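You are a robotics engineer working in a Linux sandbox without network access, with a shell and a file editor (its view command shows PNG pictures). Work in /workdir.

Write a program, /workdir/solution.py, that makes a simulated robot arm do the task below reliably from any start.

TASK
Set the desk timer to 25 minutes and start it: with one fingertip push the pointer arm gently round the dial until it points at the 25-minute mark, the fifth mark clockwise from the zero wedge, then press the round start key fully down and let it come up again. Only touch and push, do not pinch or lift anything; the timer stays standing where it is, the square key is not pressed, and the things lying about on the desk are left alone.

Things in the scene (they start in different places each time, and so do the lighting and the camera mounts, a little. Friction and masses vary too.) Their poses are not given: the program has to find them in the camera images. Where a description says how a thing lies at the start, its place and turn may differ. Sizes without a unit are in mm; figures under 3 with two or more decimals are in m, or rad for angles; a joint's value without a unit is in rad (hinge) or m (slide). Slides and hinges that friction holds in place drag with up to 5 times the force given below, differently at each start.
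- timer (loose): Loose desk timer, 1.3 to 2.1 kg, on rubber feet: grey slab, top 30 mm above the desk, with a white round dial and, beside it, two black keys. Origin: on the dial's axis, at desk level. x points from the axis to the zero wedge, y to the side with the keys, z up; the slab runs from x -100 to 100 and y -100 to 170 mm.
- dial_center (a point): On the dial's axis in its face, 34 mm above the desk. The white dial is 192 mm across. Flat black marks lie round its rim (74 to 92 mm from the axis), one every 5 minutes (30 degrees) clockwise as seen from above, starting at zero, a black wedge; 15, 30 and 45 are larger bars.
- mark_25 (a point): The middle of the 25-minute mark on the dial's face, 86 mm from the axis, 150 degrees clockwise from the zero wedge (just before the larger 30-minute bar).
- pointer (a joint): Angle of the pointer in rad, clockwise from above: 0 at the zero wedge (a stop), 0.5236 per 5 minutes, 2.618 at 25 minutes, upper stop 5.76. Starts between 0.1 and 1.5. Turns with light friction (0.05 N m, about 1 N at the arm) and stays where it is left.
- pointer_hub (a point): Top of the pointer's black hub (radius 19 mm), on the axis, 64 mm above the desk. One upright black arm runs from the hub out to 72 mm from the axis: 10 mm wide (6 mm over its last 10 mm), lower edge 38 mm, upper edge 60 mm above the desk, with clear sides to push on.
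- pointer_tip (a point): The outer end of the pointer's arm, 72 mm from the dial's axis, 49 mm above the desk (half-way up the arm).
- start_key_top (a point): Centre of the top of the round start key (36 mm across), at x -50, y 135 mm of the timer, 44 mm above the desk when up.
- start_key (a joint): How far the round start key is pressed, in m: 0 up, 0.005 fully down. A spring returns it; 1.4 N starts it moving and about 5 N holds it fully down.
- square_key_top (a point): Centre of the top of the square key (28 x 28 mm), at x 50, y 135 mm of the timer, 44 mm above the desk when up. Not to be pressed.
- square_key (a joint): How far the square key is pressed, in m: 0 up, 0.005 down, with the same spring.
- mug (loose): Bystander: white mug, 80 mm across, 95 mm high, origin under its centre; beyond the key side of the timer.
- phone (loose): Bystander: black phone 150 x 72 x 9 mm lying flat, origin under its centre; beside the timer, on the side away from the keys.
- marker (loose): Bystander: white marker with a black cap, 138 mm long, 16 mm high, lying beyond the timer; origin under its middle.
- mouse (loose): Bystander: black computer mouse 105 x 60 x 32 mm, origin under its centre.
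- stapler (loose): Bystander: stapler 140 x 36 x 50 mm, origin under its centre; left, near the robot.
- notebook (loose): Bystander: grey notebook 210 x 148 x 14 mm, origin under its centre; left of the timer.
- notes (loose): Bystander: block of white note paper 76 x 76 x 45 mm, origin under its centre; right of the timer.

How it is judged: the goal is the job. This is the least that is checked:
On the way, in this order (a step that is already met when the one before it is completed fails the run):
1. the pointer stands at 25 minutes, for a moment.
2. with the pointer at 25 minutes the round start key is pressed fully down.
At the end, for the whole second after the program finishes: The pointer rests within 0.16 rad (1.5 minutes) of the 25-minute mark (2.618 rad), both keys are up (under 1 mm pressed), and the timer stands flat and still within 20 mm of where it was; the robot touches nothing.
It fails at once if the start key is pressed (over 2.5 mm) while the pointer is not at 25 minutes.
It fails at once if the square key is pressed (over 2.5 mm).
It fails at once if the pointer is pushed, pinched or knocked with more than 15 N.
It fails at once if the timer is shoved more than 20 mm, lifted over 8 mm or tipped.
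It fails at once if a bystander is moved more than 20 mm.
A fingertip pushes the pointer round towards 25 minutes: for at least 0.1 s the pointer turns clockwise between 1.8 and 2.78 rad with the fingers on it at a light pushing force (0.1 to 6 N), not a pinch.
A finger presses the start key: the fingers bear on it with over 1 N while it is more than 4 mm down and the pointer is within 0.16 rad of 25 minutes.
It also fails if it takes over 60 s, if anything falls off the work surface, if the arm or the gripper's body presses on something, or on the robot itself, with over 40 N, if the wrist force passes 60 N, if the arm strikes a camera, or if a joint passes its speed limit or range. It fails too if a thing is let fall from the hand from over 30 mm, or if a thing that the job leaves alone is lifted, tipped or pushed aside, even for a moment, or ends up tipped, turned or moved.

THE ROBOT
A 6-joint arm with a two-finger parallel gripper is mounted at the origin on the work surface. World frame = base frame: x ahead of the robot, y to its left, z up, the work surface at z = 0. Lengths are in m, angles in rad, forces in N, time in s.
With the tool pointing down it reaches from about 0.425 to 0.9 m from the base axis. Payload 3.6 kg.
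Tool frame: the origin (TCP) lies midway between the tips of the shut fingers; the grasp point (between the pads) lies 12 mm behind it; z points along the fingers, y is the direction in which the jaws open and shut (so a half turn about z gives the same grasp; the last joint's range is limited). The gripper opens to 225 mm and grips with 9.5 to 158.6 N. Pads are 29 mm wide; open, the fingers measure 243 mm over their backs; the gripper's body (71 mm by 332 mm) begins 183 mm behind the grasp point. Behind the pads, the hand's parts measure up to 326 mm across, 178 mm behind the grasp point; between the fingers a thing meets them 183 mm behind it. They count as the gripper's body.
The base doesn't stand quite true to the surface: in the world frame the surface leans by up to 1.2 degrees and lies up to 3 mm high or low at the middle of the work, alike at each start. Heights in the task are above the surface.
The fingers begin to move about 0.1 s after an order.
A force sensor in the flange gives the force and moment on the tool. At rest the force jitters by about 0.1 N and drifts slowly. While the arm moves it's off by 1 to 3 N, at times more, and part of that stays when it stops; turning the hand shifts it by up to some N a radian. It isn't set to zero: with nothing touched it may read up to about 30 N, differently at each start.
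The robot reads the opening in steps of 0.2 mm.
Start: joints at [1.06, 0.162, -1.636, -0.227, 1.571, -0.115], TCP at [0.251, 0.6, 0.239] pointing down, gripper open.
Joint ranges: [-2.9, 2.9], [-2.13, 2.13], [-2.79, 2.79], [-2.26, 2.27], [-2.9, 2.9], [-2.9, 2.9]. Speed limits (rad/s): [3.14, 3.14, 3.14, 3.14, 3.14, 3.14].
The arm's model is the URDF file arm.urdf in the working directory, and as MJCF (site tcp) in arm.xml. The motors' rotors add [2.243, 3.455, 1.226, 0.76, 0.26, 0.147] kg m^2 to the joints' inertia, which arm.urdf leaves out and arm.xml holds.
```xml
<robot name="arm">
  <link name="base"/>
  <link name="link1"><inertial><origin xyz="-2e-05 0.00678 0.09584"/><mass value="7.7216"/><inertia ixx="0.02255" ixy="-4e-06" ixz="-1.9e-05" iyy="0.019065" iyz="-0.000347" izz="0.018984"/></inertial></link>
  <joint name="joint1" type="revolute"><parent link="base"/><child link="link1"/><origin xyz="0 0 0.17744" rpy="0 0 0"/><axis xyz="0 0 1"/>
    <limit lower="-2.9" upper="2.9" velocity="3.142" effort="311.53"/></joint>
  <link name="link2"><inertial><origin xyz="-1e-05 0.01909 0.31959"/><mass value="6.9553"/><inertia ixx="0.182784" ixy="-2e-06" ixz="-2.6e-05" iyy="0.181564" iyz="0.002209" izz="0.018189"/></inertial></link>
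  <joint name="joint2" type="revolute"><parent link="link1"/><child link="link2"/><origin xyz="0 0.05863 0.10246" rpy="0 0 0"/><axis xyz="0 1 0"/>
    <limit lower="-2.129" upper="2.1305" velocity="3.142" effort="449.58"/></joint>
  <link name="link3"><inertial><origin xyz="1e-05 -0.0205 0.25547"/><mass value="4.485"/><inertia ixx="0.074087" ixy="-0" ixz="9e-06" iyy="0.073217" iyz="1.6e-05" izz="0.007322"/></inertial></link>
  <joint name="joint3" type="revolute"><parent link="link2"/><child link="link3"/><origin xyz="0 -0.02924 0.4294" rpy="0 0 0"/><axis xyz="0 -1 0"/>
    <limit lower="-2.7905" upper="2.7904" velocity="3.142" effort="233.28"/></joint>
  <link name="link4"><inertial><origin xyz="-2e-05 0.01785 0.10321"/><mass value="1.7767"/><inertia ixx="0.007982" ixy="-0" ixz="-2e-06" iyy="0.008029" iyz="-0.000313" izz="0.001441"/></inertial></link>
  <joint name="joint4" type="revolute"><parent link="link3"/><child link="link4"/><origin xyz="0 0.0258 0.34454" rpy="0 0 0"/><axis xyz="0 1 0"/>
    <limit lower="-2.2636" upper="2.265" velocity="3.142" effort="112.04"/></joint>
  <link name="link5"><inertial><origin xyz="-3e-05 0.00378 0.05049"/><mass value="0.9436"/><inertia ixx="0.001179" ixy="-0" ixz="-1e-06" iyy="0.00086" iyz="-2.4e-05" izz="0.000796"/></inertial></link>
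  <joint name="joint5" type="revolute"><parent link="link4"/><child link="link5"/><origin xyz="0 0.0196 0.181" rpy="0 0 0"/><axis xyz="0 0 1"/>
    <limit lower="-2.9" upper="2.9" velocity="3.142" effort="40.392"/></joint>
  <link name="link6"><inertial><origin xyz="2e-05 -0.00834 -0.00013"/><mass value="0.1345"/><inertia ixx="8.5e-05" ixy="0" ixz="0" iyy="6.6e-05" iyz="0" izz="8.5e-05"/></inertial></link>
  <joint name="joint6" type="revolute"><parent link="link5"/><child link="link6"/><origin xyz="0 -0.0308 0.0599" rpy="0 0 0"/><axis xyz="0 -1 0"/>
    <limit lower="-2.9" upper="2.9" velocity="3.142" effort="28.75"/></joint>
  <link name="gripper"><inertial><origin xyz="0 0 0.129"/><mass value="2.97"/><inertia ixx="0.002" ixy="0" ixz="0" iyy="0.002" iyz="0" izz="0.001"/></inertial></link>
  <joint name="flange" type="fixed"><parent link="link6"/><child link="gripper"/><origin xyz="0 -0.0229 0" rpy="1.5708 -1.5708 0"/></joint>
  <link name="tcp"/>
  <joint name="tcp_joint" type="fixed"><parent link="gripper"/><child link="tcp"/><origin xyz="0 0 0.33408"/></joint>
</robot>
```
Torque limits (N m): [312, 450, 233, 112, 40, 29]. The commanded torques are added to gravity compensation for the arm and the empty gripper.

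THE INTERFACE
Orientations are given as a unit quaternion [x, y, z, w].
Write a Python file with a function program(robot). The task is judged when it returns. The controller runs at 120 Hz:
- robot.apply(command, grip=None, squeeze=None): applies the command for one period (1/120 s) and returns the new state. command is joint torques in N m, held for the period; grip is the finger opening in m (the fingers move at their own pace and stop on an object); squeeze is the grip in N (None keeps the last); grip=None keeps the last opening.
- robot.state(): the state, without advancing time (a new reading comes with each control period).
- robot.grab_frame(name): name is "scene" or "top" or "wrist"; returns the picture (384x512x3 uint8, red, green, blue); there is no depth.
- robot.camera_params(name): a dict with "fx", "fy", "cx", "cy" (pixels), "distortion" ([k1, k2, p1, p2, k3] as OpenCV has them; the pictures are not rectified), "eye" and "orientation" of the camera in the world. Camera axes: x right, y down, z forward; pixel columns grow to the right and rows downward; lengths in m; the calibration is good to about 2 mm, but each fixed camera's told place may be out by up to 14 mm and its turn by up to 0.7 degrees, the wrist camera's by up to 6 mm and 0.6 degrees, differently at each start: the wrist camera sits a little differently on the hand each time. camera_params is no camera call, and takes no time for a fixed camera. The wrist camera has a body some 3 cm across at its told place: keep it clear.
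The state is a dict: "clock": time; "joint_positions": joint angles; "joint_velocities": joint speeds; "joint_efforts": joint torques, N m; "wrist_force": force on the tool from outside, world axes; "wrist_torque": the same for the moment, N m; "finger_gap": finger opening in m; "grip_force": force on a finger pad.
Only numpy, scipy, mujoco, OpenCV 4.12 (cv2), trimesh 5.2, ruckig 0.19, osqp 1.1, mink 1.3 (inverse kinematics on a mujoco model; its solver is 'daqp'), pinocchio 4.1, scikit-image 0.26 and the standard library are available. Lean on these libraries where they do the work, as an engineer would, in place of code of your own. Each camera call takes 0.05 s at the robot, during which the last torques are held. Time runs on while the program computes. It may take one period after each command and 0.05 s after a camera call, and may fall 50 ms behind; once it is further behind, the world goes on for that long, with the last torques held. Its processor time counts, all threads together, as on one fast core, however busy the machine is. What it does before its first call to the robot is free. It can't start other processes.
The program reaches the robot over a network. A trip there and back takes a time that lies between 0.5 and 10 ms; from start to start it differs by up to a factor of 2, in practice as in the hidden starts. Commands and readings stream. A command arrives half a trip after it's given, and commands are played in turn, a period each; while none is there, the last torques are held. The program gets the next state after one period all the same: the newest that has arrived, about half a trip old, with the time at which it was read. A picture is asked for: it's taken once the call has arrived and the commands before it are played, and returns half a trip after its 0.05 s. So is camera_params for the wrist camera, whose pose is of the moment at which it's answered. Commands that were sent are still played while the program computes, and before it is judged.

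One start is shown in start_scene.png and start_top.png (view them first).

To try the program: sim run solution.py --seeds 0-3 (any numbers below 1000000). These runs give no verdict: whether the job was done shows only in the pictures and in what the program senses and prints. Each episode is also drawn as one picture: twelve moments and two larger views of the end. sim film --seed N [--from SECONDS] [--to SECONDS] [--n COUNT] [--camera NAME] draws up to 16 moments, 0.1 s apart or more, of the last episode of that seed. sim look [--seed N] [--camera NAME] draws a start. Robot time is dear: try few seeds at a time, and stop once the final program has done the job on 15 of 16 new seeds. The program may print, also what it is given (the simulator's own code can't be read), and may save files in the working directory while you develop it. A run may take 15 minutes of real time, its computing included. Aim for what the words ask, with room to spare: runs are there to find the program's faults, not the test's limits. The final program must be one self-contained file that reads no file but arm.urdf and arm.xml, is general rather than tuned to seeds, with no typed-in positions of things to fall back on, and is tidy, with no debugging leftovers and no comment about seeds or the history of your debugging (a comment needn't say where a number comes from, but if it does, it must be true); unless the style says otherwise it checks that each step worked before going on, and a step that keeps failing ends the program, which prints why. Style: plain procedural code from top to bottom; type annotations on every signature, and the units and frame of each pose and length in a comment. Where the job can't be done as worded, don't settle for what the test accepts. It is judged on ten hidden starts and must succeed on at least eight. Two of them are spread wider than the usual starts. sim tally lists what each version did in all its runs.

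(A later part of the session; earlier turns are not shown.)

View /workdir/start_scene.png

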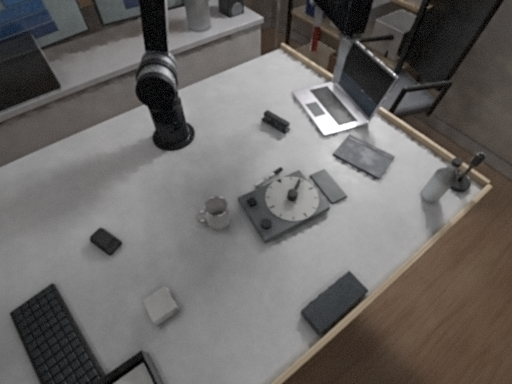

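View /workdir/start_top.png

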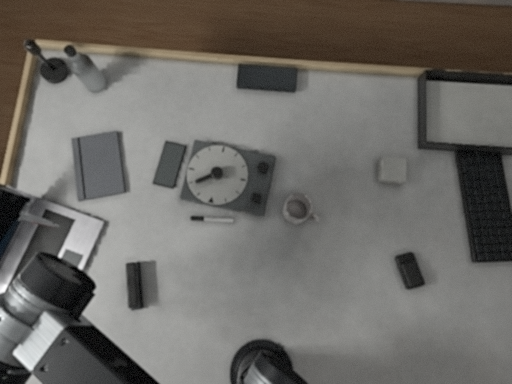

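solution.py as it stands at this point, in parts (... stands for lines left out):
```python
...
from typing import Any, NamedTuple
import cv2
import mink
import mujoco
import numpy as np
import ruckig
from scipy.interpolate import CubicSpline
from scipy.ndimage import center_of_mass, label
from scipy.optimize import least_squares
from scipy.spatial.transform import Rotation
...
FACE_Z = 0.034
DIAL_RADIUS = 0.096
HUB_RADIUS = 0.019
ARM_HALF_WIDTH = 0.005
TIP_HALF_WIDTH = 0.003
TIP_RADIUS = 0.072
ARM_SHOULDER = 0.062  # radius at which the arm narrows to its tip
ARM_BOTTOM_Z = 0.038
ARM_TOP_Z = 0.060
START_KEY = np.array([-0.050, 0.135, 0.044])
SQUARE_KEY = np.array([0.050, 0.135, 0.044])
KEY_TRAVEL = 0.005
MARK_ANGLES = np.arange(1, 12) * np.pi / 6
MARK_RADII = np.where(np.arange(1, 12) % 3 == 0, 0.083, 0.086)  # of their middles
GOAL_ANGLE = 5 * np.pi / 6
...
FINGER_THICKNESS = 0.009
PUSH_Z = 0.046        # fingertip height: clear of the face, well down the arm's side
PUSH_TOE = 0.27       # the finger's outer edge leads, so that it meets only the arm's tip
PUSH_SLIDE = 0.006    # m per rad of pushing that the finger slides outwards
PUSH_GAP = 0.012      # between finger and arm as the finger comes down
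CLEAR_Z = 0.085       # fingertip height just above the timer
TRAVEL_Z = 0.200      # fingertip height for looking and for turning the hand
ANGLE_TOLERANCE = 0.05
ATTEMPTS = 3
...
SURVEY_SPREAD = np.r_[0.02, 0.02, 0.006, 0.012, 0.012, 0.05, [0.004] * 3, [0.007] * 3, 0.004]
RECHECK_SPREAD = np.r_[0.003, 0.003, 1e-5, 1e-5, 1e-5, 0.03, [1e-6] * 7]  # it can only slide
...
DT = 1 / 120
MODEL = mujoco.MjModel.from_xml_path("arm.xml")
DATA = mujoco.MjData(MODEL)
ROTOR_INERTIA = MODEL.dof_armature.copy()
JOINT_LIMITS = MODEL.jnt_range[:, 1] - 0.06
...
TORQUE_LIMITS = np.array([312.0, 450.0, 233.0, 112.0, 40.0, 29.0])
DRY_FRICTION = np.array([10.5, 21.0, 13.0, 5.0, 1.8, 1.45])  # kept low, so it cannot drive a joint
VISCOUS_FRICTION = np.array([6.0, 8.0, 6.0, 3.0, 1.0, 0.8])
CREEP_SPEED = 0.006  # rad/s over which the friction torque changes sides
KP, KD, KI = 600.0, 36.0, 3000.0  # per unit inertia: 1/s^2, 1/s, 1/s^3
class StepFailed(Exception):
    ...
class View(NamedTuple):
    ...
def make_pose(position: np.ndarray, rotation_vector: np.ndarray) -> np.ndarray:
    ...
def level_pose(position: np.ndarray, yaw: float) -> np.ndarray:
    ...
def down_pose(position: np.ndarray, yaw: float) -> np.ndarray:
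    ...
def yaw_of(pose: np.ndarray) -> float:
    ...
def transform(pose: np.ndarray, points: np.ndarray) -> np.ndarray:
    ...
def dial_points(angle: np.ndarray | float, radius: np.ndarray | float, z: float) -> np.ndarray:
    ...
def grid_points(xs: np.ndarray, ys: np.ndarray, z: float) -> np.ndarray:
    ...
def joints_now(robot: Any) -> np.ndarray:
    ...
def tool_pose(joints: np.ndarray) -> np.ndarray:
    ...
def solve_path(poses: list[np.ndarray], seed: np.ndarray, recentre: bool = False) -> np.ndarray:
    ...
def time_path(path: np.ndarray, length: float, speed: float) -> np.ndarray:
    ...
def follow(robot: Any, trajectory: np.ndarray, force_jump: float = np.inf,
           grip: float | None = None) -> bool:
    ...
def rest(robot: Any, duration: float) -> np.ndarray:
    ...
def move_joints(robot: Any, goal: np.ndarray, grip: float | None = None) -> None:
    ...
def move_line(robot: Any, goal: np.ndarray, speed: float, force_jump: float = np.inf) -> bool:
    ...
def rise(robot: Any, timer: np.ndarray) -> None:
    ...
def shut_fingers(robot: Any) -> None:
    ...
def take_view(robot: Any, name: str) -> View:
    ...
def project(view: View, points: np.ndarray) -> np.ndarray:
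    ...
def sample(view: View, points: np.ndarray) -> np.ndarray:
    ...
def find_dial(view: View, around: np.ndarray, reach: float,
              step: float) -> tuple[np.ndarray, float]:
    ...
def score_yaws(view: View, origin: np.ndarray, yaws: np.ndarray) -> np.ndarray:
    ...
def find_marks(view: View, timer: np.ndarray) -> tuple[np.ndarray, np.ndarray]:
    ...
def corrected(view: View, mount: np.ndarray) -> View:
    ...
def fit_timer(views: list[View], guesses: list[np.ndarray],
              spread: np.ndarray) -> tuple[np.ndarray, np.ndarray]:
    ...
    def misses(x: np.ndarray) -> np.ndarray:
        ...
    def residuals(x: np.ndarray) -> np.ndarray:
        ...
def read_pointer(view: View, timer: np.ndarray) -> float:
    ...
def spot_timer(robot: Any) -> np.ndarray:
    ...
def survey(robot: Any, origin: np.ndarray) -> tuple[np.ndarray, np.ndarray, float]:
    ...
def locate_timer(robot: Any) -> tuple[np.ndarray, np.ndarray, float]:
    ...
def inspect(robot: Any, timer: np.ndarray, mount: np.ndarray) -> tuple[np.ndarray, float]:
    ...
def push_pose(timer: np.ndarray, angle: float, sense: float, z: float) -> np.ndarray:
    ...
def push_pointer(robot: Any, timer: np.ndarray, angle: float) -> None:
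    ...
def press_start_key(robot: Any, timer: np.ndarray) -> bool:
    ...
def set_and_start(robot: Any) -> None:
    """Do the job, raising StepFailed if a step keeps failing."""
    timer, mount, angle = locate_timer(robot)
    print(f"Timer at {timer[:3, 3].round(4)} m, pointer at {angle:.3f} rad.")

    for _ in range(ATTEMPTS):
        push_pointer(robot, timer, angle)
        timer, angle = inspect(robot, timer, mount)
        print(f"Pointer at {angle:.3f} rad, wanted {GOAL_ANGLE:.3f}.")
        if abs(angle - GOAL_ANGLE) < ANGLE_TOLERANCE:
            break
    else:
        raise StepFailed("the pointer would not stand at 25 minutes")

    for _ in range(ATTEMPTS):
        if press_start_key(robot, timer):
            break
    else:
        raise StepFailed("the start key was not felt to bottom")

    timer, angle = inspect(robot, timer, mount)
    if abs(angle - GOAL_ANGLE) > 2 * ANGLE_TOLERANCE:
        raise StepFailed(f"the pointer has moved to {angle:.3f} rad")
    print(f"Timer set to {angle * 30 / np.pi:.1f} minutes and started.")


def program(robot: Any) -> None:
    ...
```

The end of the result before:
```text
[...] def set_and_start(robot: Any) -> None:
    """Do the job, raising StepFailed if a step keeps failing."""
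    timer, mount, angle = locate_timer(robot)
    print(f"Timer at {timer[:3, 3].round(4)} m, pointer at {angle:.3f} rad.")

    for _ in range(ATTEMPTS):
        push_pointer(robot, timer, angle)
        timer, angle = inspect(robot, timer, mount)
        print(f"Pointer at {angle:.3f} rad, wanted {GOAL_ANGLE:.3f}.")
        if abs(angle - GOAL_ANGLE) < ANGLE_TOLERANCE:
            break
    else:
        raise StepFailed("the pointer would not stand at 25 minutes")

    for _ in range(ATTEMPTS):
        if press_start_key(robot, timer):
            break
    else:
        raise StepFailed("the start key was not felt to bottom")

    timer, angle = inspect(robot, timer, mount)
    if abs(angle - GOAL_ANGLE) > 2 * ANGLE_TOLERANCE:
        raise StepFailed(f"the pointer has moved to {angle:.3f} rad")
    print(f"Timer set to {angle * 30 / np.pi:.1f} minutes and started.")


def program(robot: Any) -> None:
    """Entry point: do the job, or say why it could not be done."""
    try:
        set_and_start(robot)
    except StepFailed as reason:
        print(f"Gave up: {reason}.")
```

```bash
cd /workdir; for s in $(seq 10 57); do sim look --seed $s --camera top; done | awk '{print $2}' > dev/looks.txt; python3 -c "
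import cv2,numpy as np
im=[cv2.resize(cv2.imread(l.strip()),(256,192),interpolation=cv2.INTER_AREA) for l in open('dev/looks.txt')]
for i,x in enumerate(im): cv2.putText(x,str(i+10),(2,14),0,.5,(0,255,255))
cv2.imwrite('m.png',np.vstack([np.hstack(im[i:i+7]) for i in range(0,42,7)]+[np.hstack(im[42:]+[im[0]*0])]))"
```

View /workdir/m.png

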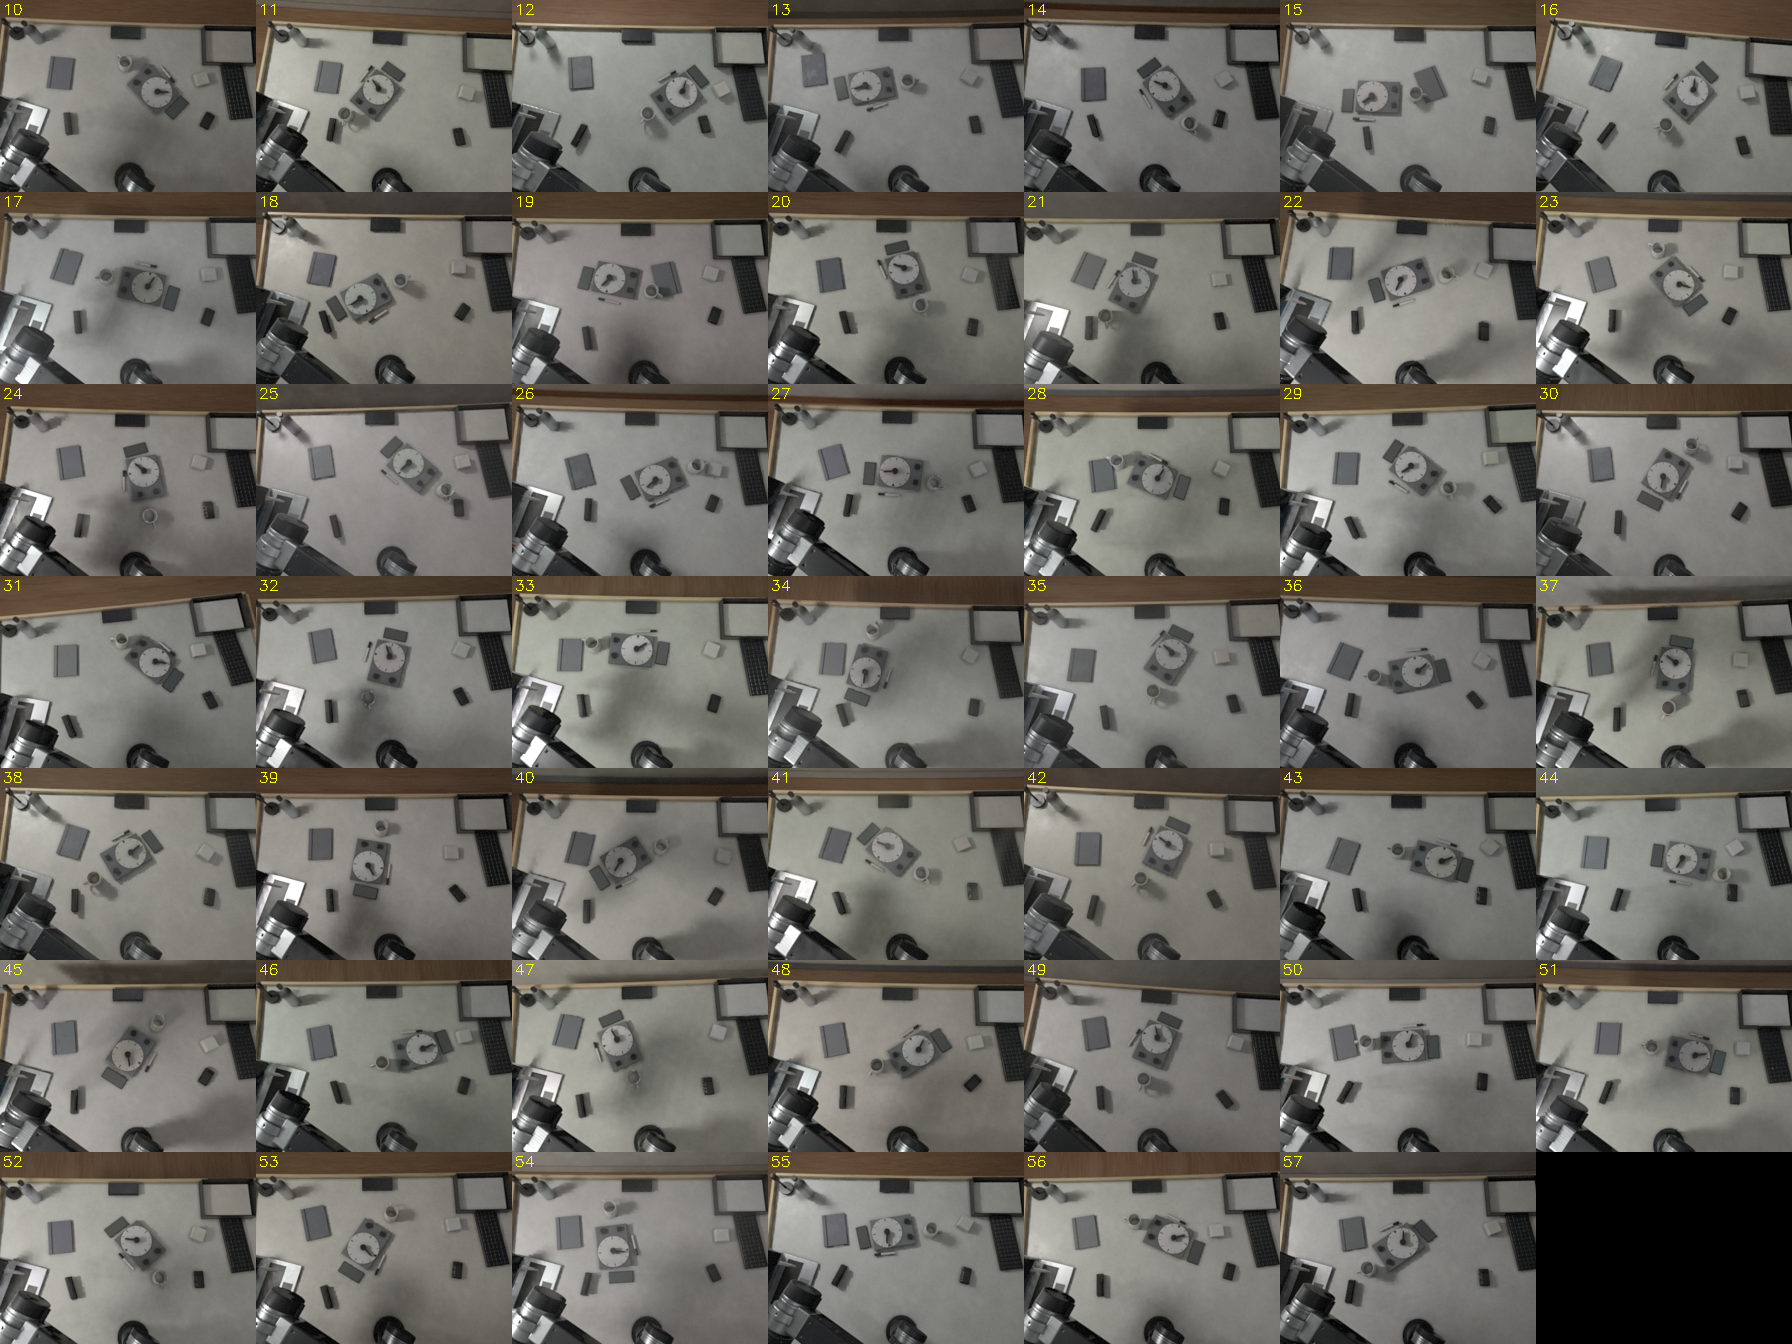

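```bash
cd /workdir; python3 - <<'E'
s=open('solution.py').read()
s=s.replace('''    print(f"Timer at {timer[:3, 3].round(4)} m, pointer at {angle:.3f} rad.")''','''    print(f"Timer at {np.round(1000 * timer[:3, 3])} mm, pointer at {angle:.3f} rad.")''')
s=s.replace('''    if abs(angle - GOAL_ANGLE) > 2 * ANGLE_TOLERANCE:''','''    print(f"Timer at {np.round(1000 * timer[:3, 3])} mm, pointer at {angle:.3f} rad.")
    if abs(angle - GOAL_ANGLE) > 2 * ANGLE_TOLERANCE:''').replace('''raise StepFailed(f"the pointer has moved to {angle:.3f} rad")''','''raise StepFailed("the pointer has moved off 25 minutes")''')
open('solution.py','w').write(s)
E
sim run solution.py --seeds 10-13; sim run solution.py --seeds 14-17
```

```text
seed 10: ran (35.42 s, 0.4 s of it while the program computed)
  peaks (forces smoothed over 0.04 s; joint_speed as a share of its limit): {'wrist_N': 13.53, 'joint_speed': 0.51}
  printed:
    Timer at [ 522. -155.    2.] mm, pointer at 0.805 rad.
    Pointer at 2.600 rad, wanted 2.618.
    Start key: 5.6 mm down with 12.2 N.
    Timer at [ 522. -155.    2.] mm, pointer at 2.605 rad.
    Timer set to 24.9 minutes and started.
seed 11: ran (35.75 s, 0.46 s of it while the program computed)
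  peaks (forces smoothed over 0.04 s; joint_speed as a share of its limit): {'wrist_N': 14.61, 'joint_speed': 0.51}
  printed:
    Timer at [557.  88.   0.] mm, pointer at 0.325 rad.
    Pointer at 2.630 rad, wanted 2.618.
    Start key: 5.4 mm down with 13.2 N.
    Timer at [557.  88.   0.] mm, pointer at 2.630 rad.
    Timer set to 25.1 minutes and started.
seed 12: ran (34.77 s, 0.36 s of it while the program computed)
  peaks (forces smoothed over 0.04 s; joint_speed as a share of its limit): {'wrist_N': 15.21, 'joint_speed': 0.51}
  printed:
    Timer at [ 539. -230.    3.] mm, pointer at 0.965 rad.
    Pointer at 2.635 rad, wanted 2.618.
    Start key: 5.9 mm down with 13.6 N.
    Timer at [ 539. -230.    3.] mm, pointer at 2.635 rad.
    Timer set to 25.2 minutes and started.
seed 13: ran (33.22 s, 0.36 s of it while the program computed)
  peaks (forces smoothed over 0.04 s; joint_speed as a share of its limit): {'wrist_N': 12.85, 'joint_speed': 0.51}
  printed:
    Timer at [571. 227.  -1.] mm, pointer at 1.430 rad.
    Pointer at 2.630 rad, wanted 2.618.
    Start key: 5.7 mm down with 10.9 N.
    Timer at [571. 227.  -1.] mm, pointer at 2.630 rad.
    Timer set to 25.1 minutes and started.
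seed 10 drawn, picture: /workdir/pics/film_13_10.png
seed 11 drawn, picture: /workdir/pics/film_13_11.png
seed 12 drawn, picture: /workdir/pics/film_13_12.png
seed 13 drawn, picture: /workdir/pics/film_13_13.png
4 run
seed 14: ran (34.42 s, 0.38 s of it while the program computed)
  peaks (forces smoothed over 0.04 s; joint_speed as a share of its limit): {'wrist_N': 13.92, 'joint_speed': 0.51}
  printed:
    Timer at [559. -49.   1.] mm, pointer at 1.000 rad.
    Pointer at 2.635 rad, wanted 2.618.
    Start key: 5.3 mm down with 12.5 N.
    Timer at [559. -49.   1.] mm, pointer at 2.635 rad.
    Timer set to 25.2 minutes and started.
seed 15: ran (34.27 s, 0.39 s of it while the program computed)
  peaks (forces smoothed over 0.04 s; joint_speed as a share of its limit): {'wrist_N': 13.04, 'joint_speed': 0.51}
  printed:
    Timer at [496. 272.  -2.] mm, pointer at 0.895 rad.
    Pointer at 2.625 rad, wanted 2.618.
    Start key: 5.5 mm down with 11.7 N.
    Timer at [496. 272.  -2.] mm, pointer at 2.625 rad.
    Timer set to 25.1 minutes and started.
seed 16: ran (34.27 s, 0.32 s of it while the program computed)
  peaks (forces smoothed over 0.04 s; joint_speed as a share of its limit): {'wrist_N': 15.01, 'joint_speed': 0.51}
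  printed:
    Timer at [ 581. -124.    2.] mm, pointer at 0.980 rad.
    Pointer at 2.630 rad, wanted 2.618.
    Start key: 5.5 mm down with 13.0 N.
    Timer at [ 581. -124.    2.] mm, pointer at 2.630 rad.
    Timer set to 25.1 minutes and started.
seed 17: ran (36.51 s, 0.34 s of it while the program computed)
  peaks (forces smoothed over 0.04 s; joint_speed as a share of its limit): {'wrist_N': 14.86, 'joint_speed': 0.51}
  printed:
    Timer at [514. -66.   2.] mm, pointer at 0.405 rad.
    Pointer at 2.610 rad, wanted 2.618.
    Start key: 5.8 mm down with 12.2 N.
    Timer at [514. -66.   2.] mm, pointer at 2.610 rad.
    Timer set to 24.9 minutes and started.
seed 14 drawn, picture: /workdir/pics/film_17_14.png
seed 15 drawn, picture: /workdir/pics/film_17_15.png
seed 16 drawn, picture: /workdir/pics/film_17_16.png
seed 17 drawn, picture: /workdir/pics/film_17_17.png
4 run
```

```bash
cd /workdir; sim run solution.py --seeds 18-21; sim run solution.py --seeds 22-25; sim tally; python3 -c "
import cv2,numpy as np,glob
im=[]
for s in range(10,26):
    x=cv2.imread(glob.glob(f'pics/film_*_{s}.png')[0])[675:,:600].copy();x=cv2.resize(x,(440,330));cv2.putText(x,str(s),(400,20),0,.6,(0,255,255));im.append(x)
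cv2.imwrite('m.png',np.vstack([np.hstack(im[i:i+4]) for i in range(0,16,4)]))
im=[]
for s in range(10,26):
    x=cv2.imread(glob.glob(f'pics/film_*_{s}.png')[0]);im.append(np.hstack([x[:225,:300],x[450:675,900:]]))
cv2.imwrite('f.png',np.vstack([np.hstack((im+im[:2])[i:i+3]) for i in range(0,18,3)]))"
```

View /workdir/m.png

View /workdir/f.png

```text
seed 18: ran (33.99 s, 0.42 s of it while the program computed)
  peaks (forces smoothed over 0.04 s; joint_speed as a share of its limit): {'wrist_N': 13.89, 'joint_speed': 0.51}
  printed:
    Timer at [420. 192.  -1.] mm, pointer at 1.430 rad.
    Pointer at 2.625 rad, wanted 2.618.
    Start key: 5.9 mm down with 12.3 N.
    Timer at [420. 192.  -1.] mm, pointer at 2.625 rad.
    Timer set to 25.1 minutes and started.
seed 19: ran (35.46 s, 0.33 s of it while the program computed)
  peaks (forces smoothed over 0.04 s; joint_speed as a share of its limit): {'wrist_N': 13.33, 'joint_speed': 0.51}
  printed:
    Timer at [583. 212.  -1.] mm, pointer at 0.520 rad.
    Pointer at 2.640 rad, wanted 2.618.
    Start key: 5.7 mm down with 11.9 N.
    Timer at [583. 212.  -1.] mm, pointer at 2.640 rad.
    Timer set to 25.2 minutes and started.
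seed 20: ran (35.19 s, 0.5 s of it while the program computed)
  peaks (forces smoothed over 0.04 s; joint_speed as a share of its limit): {'wrist_N': 13.24, 'joint_speed': 0.51}
  printed:
    Timer at [623. -28.   1.] mm, pointer at 0.680 rad.
    Pointer at 2.630 rad, wanted 2.618.
    Start key: 5.4 mm down with 12.3 N.
    Timer at [623. -28.   1.] mm, pointer at 2.630 rad.
    Timer set to 25.1 minutes and started.
seed 21: ran (33.97 s, 0.42 s of it while the program computed)
  peaks (forces smoothed over 0.04 s; joint_speed as a share of its limit): {'wrist_N': 14.62, 'joint_speed': 0.51}
  printed:
    Timer at [563. 125.  -0.] mm, pointer at 1.000 rad.
    Pointer at 2.620 rad, wanted 2.618.
    Start key: 6.0 mm down with 13.2 N.
    Timer at [563. 125.  -0.] mm, pointer at 2.620 rad.
    Timer set to 25.0 minutes and started.
seed 18 drawn, picture: /workdir/pics/film_21_18.png
seed 19 drawn, picture: /workdir/pics/film_21_19.png
seed 20 drawn, picture: /workdir/pics/film_21_20.png
seed 21 drawn, picture: /workdir/pics/film_21_21.png
4 run
seed 22: ran (36.07 s, 0.38 s of it while the program computed)
  peaks (forces smoothed over 0.04 s; joint_speed as a share of its limit): {'wrist_N': 13.0, 'joint_speed': 0.51}
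  printed:
    Timer at [555.  98.   0.] mm, pointer at 0.750 rad.
    Pointer at 2.630 rad, wanted 2.618.
    Start key: 5.7 mm down with 11.4 N.
    Timer at [555.  99.   0.] mm, pointer at 2.630 rad.
    Timer set to 25.1 minutes and started.
seed 23: ran (34.68 s, 0.33 s of it while the program computed)
  peaks (forces smoothed over 0.04 s; joint_speed as a share of its limit): {'wrist_N': 13.04, 'joint_speed': 0.51}
  printed:
    Timer at [516. -55.   2.] mm, pointer at 1.005 rad.
    Pointer at 2.610 rad, wanted 2.618.
    Start key: 5.9 mm down with 11.0 N.
    Timer at [516. -55.   2.] mm, pointer at 2.610 rad.
    Timer set to 24.9 minutes and started.
seed 24: ran (34.47 s, 0.41 s of it while the program computed)
  peaks (forces smoothed over 0.04 s; joint_speed as a share of its limit): {'wrist_N': 14.25, 'joint_speed': 0.51}
  printed:
    Timer at [570. -41.   2.] mm, pointer at 0.905 rad.
    Pointer at 2.625 rad, wanted 2.618.
    Start key: 6.0 mm down with 13.1 N.
    Timer at [571. -41.   2.] mm, pointer at 2.625 rad.
    Timer set to 25.1 minutes and started.
seed 25: ran (37.6 s, 0.31 s of it while the program computed)
  peaks (forces smoothed over 0.04 s; joint_speed as a share of its limit): {'wrist_N': 14.1, 'joint_speed': 0.51}
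  printed:
    Timer at [ 595. -125.    3.] mm, pointer at 0.070 rad.
    Pointer at 2.635 rad, wanted 2.618.
    Start key: 5.7 mm down with 12.2 N.
    Timer at [ 595. -124.    3.] mm, pointer at 2.630 rad.
    Timer set to 25.1 minutes and started.
seed 22 drawn, picture: /workdir/pics/film_25_22.png
seed 23 drawn, picture: /workdir/pics/film_25_23.png
seed 24 drawn, picture: /workdir/pics/film_25_24.png
seed 25 drawn, picture: /workdir/pics/film_25_25.png
4 run
version 1, dev/p1.py: 1 runs, on seeds 1; peak wrist force 12 N, highest fall 0 mm, largest shift of a thing to be left alone 0 mm
version 2, dev/rec.py: 1 runs, on seeds 1; peak wrist force 6 N, highest fall 0 mm, largest shift of a thing to be left alone 0 mm
version 3, dev/rec.py: 1 runs, on seeds 7; peak wrist force 13 N, highest fall 0 mm, largest shift of a thing to be left alone 0 mm
version 4, dev/inj.py: 1 runs, on seeds 5; peak wrist force 13 N, highest fall 0 mm, largest shift of a thing to be left alone 0 mm
version 5, dev/rec.py: 3 runs, on seeds 2-4; peak wrist force 14 N, highest fall 0 mm, largest shift of a thing to be left alone 0 mm
version 6, dev/rec.py: 2 runs, on seeds 2,5; peak wrist force 14 N, highest fall 0 mm, largest shift of a thing to be left alone 0 mm
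version 7, solution.py as it stands: 16 runs, on seeds 10-25; peak wrist force 15 N, highest fall 0 mm, largest shift of a thing to be left alone 0 mm
```

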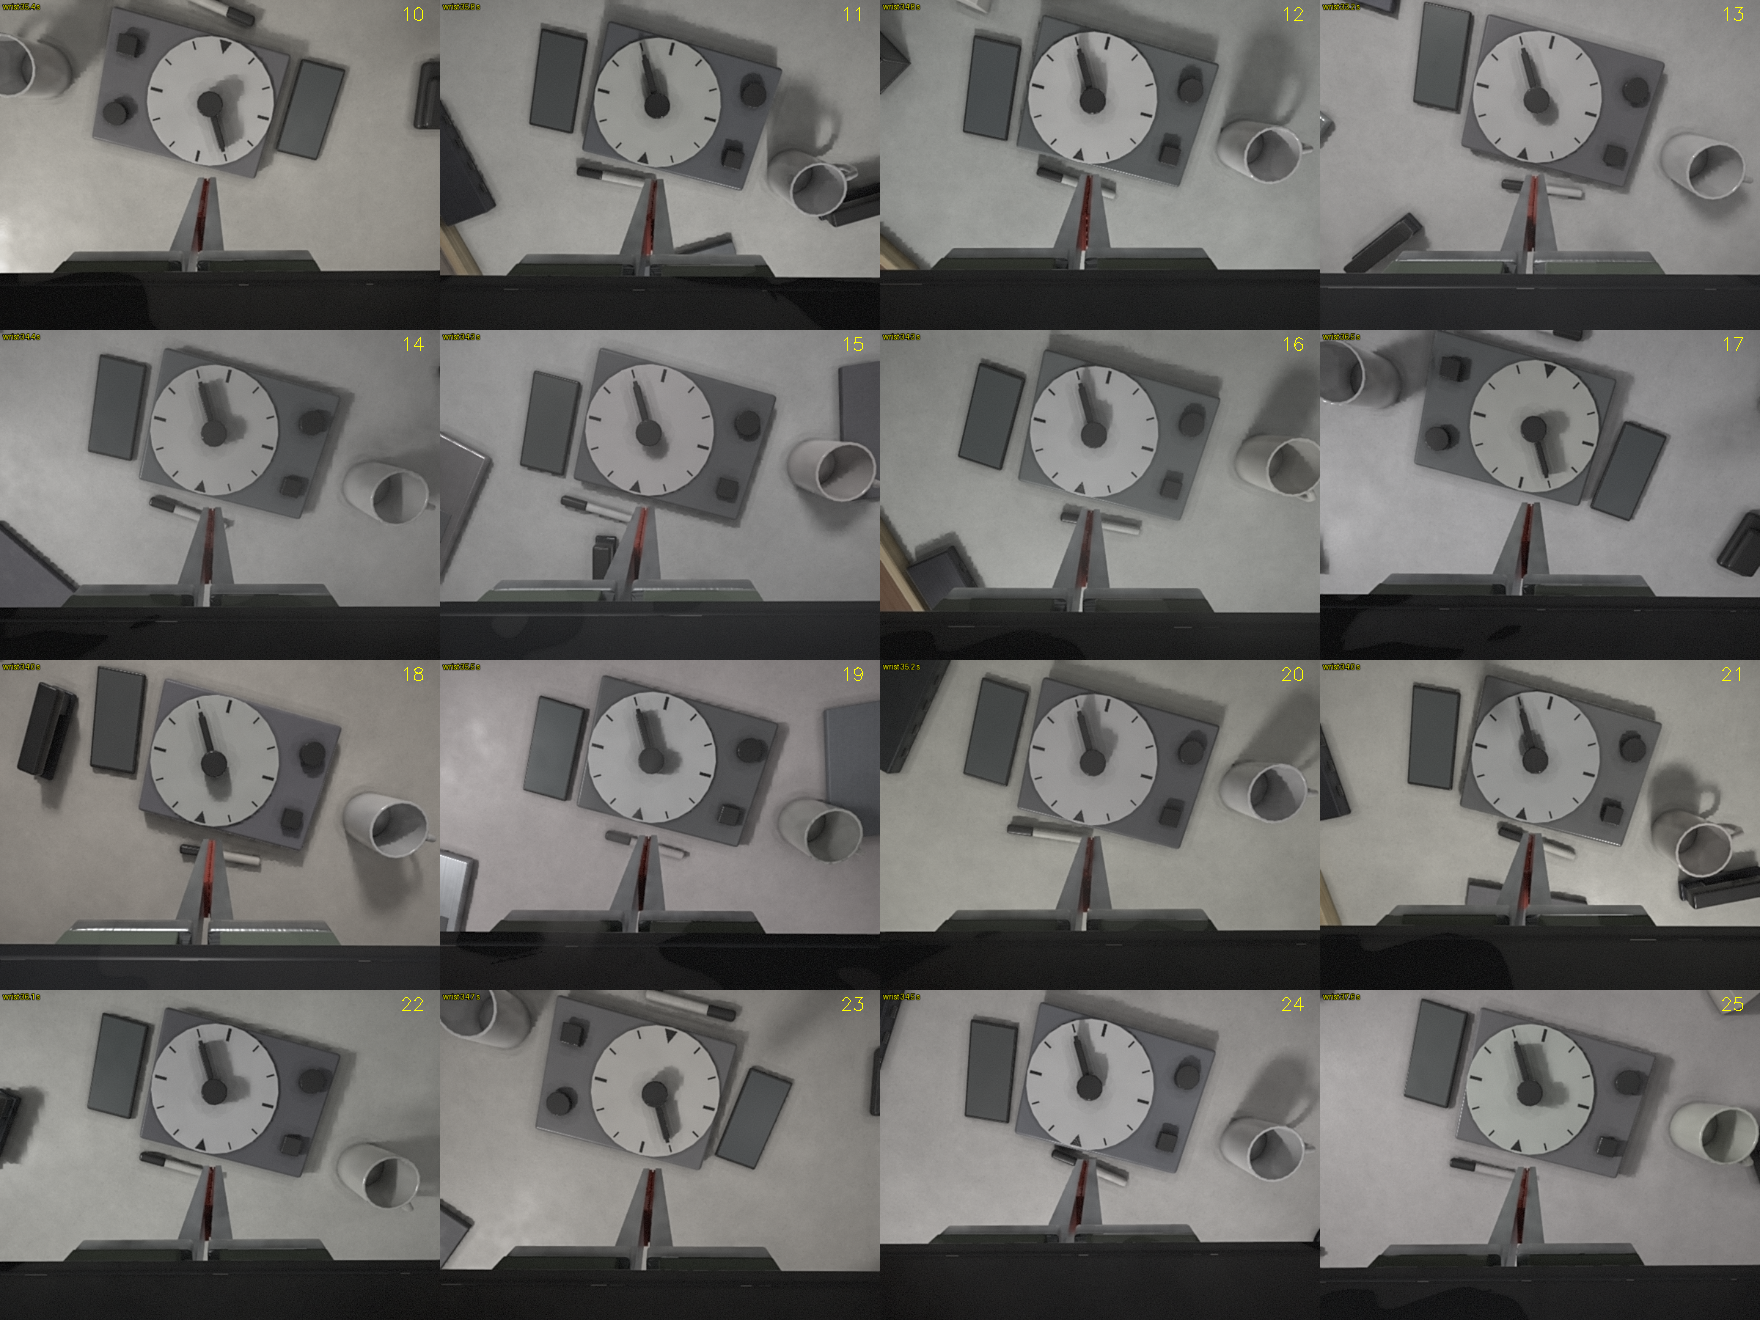

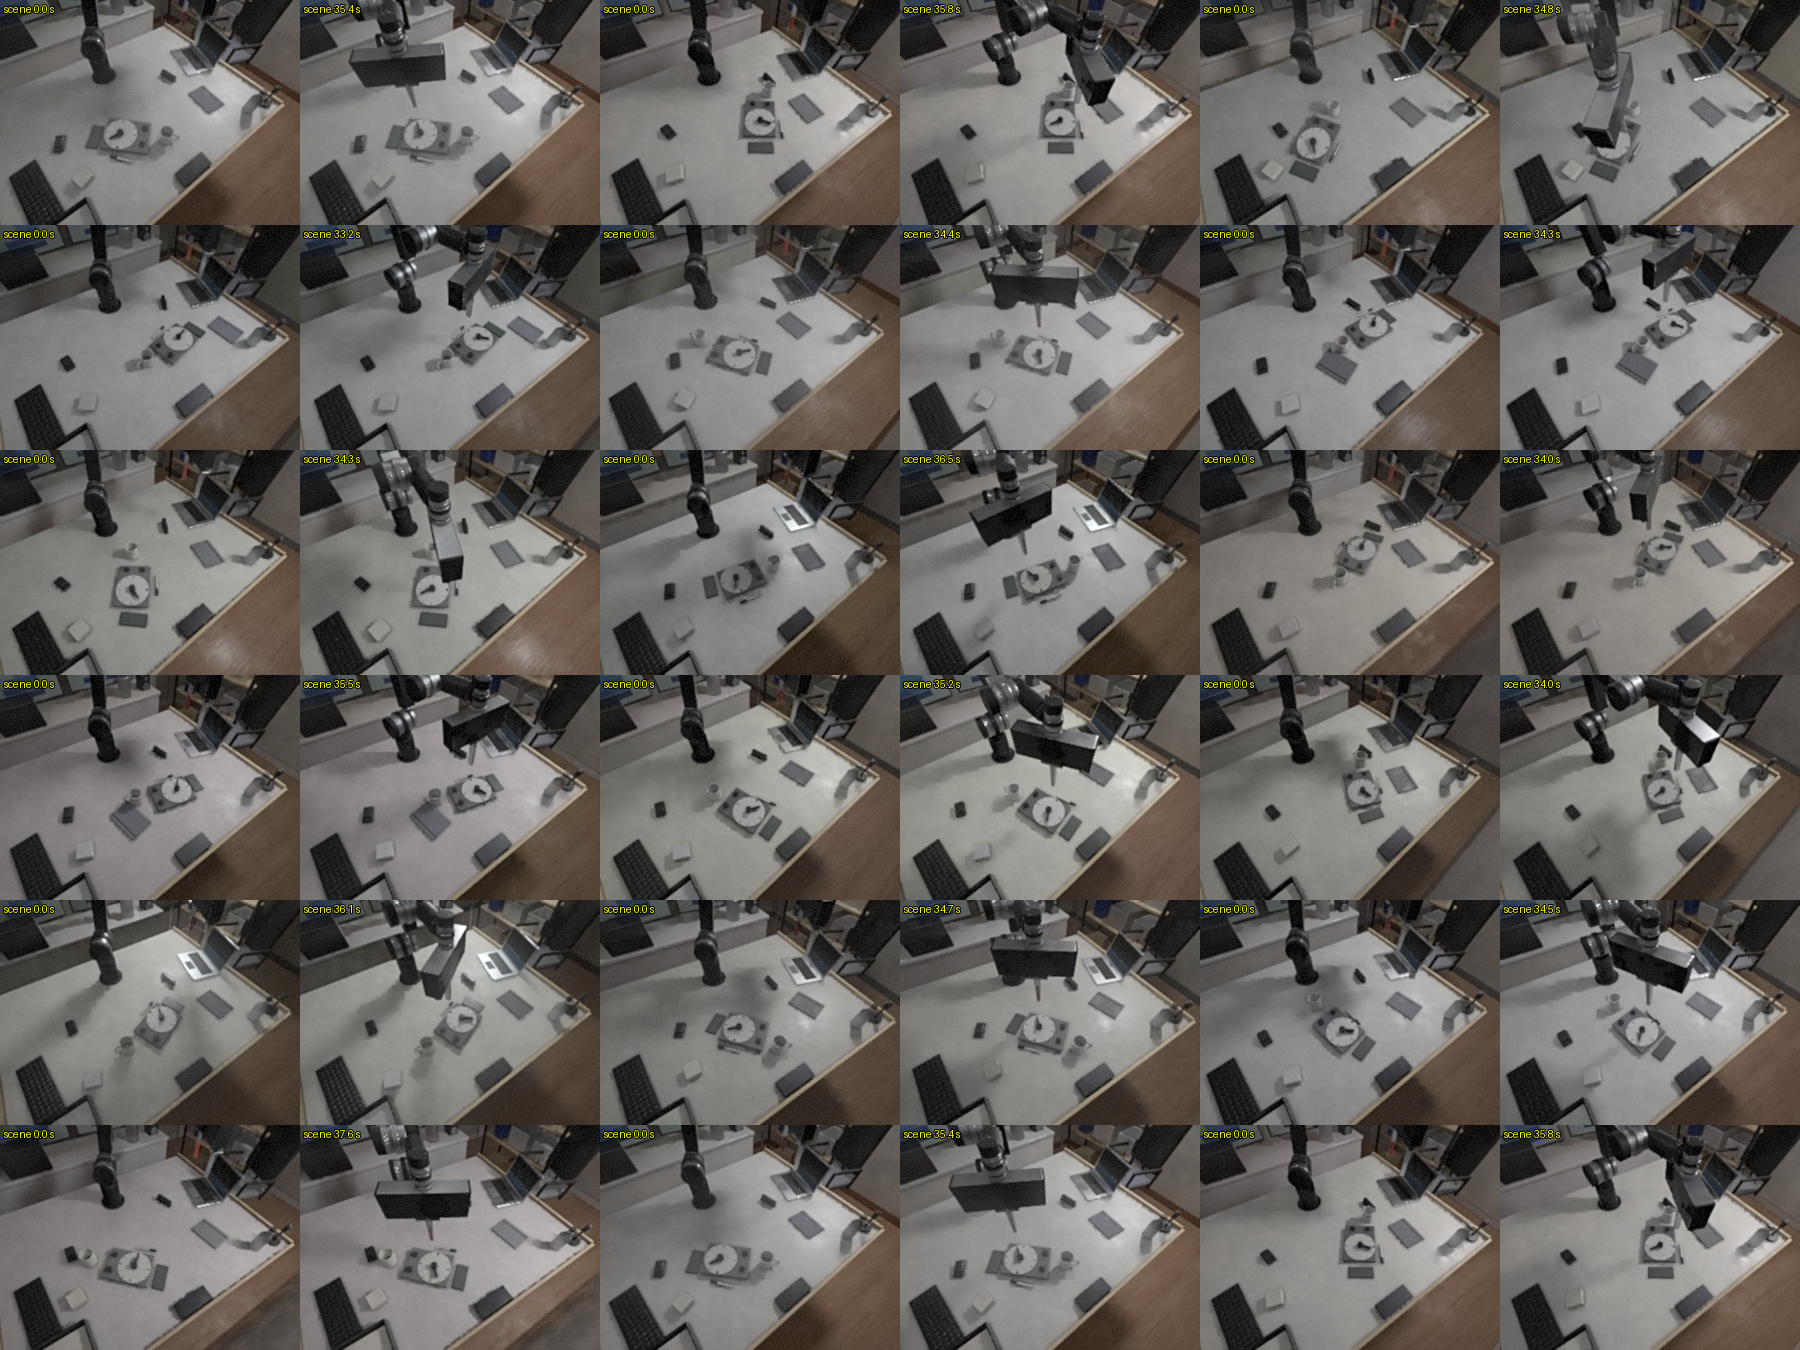

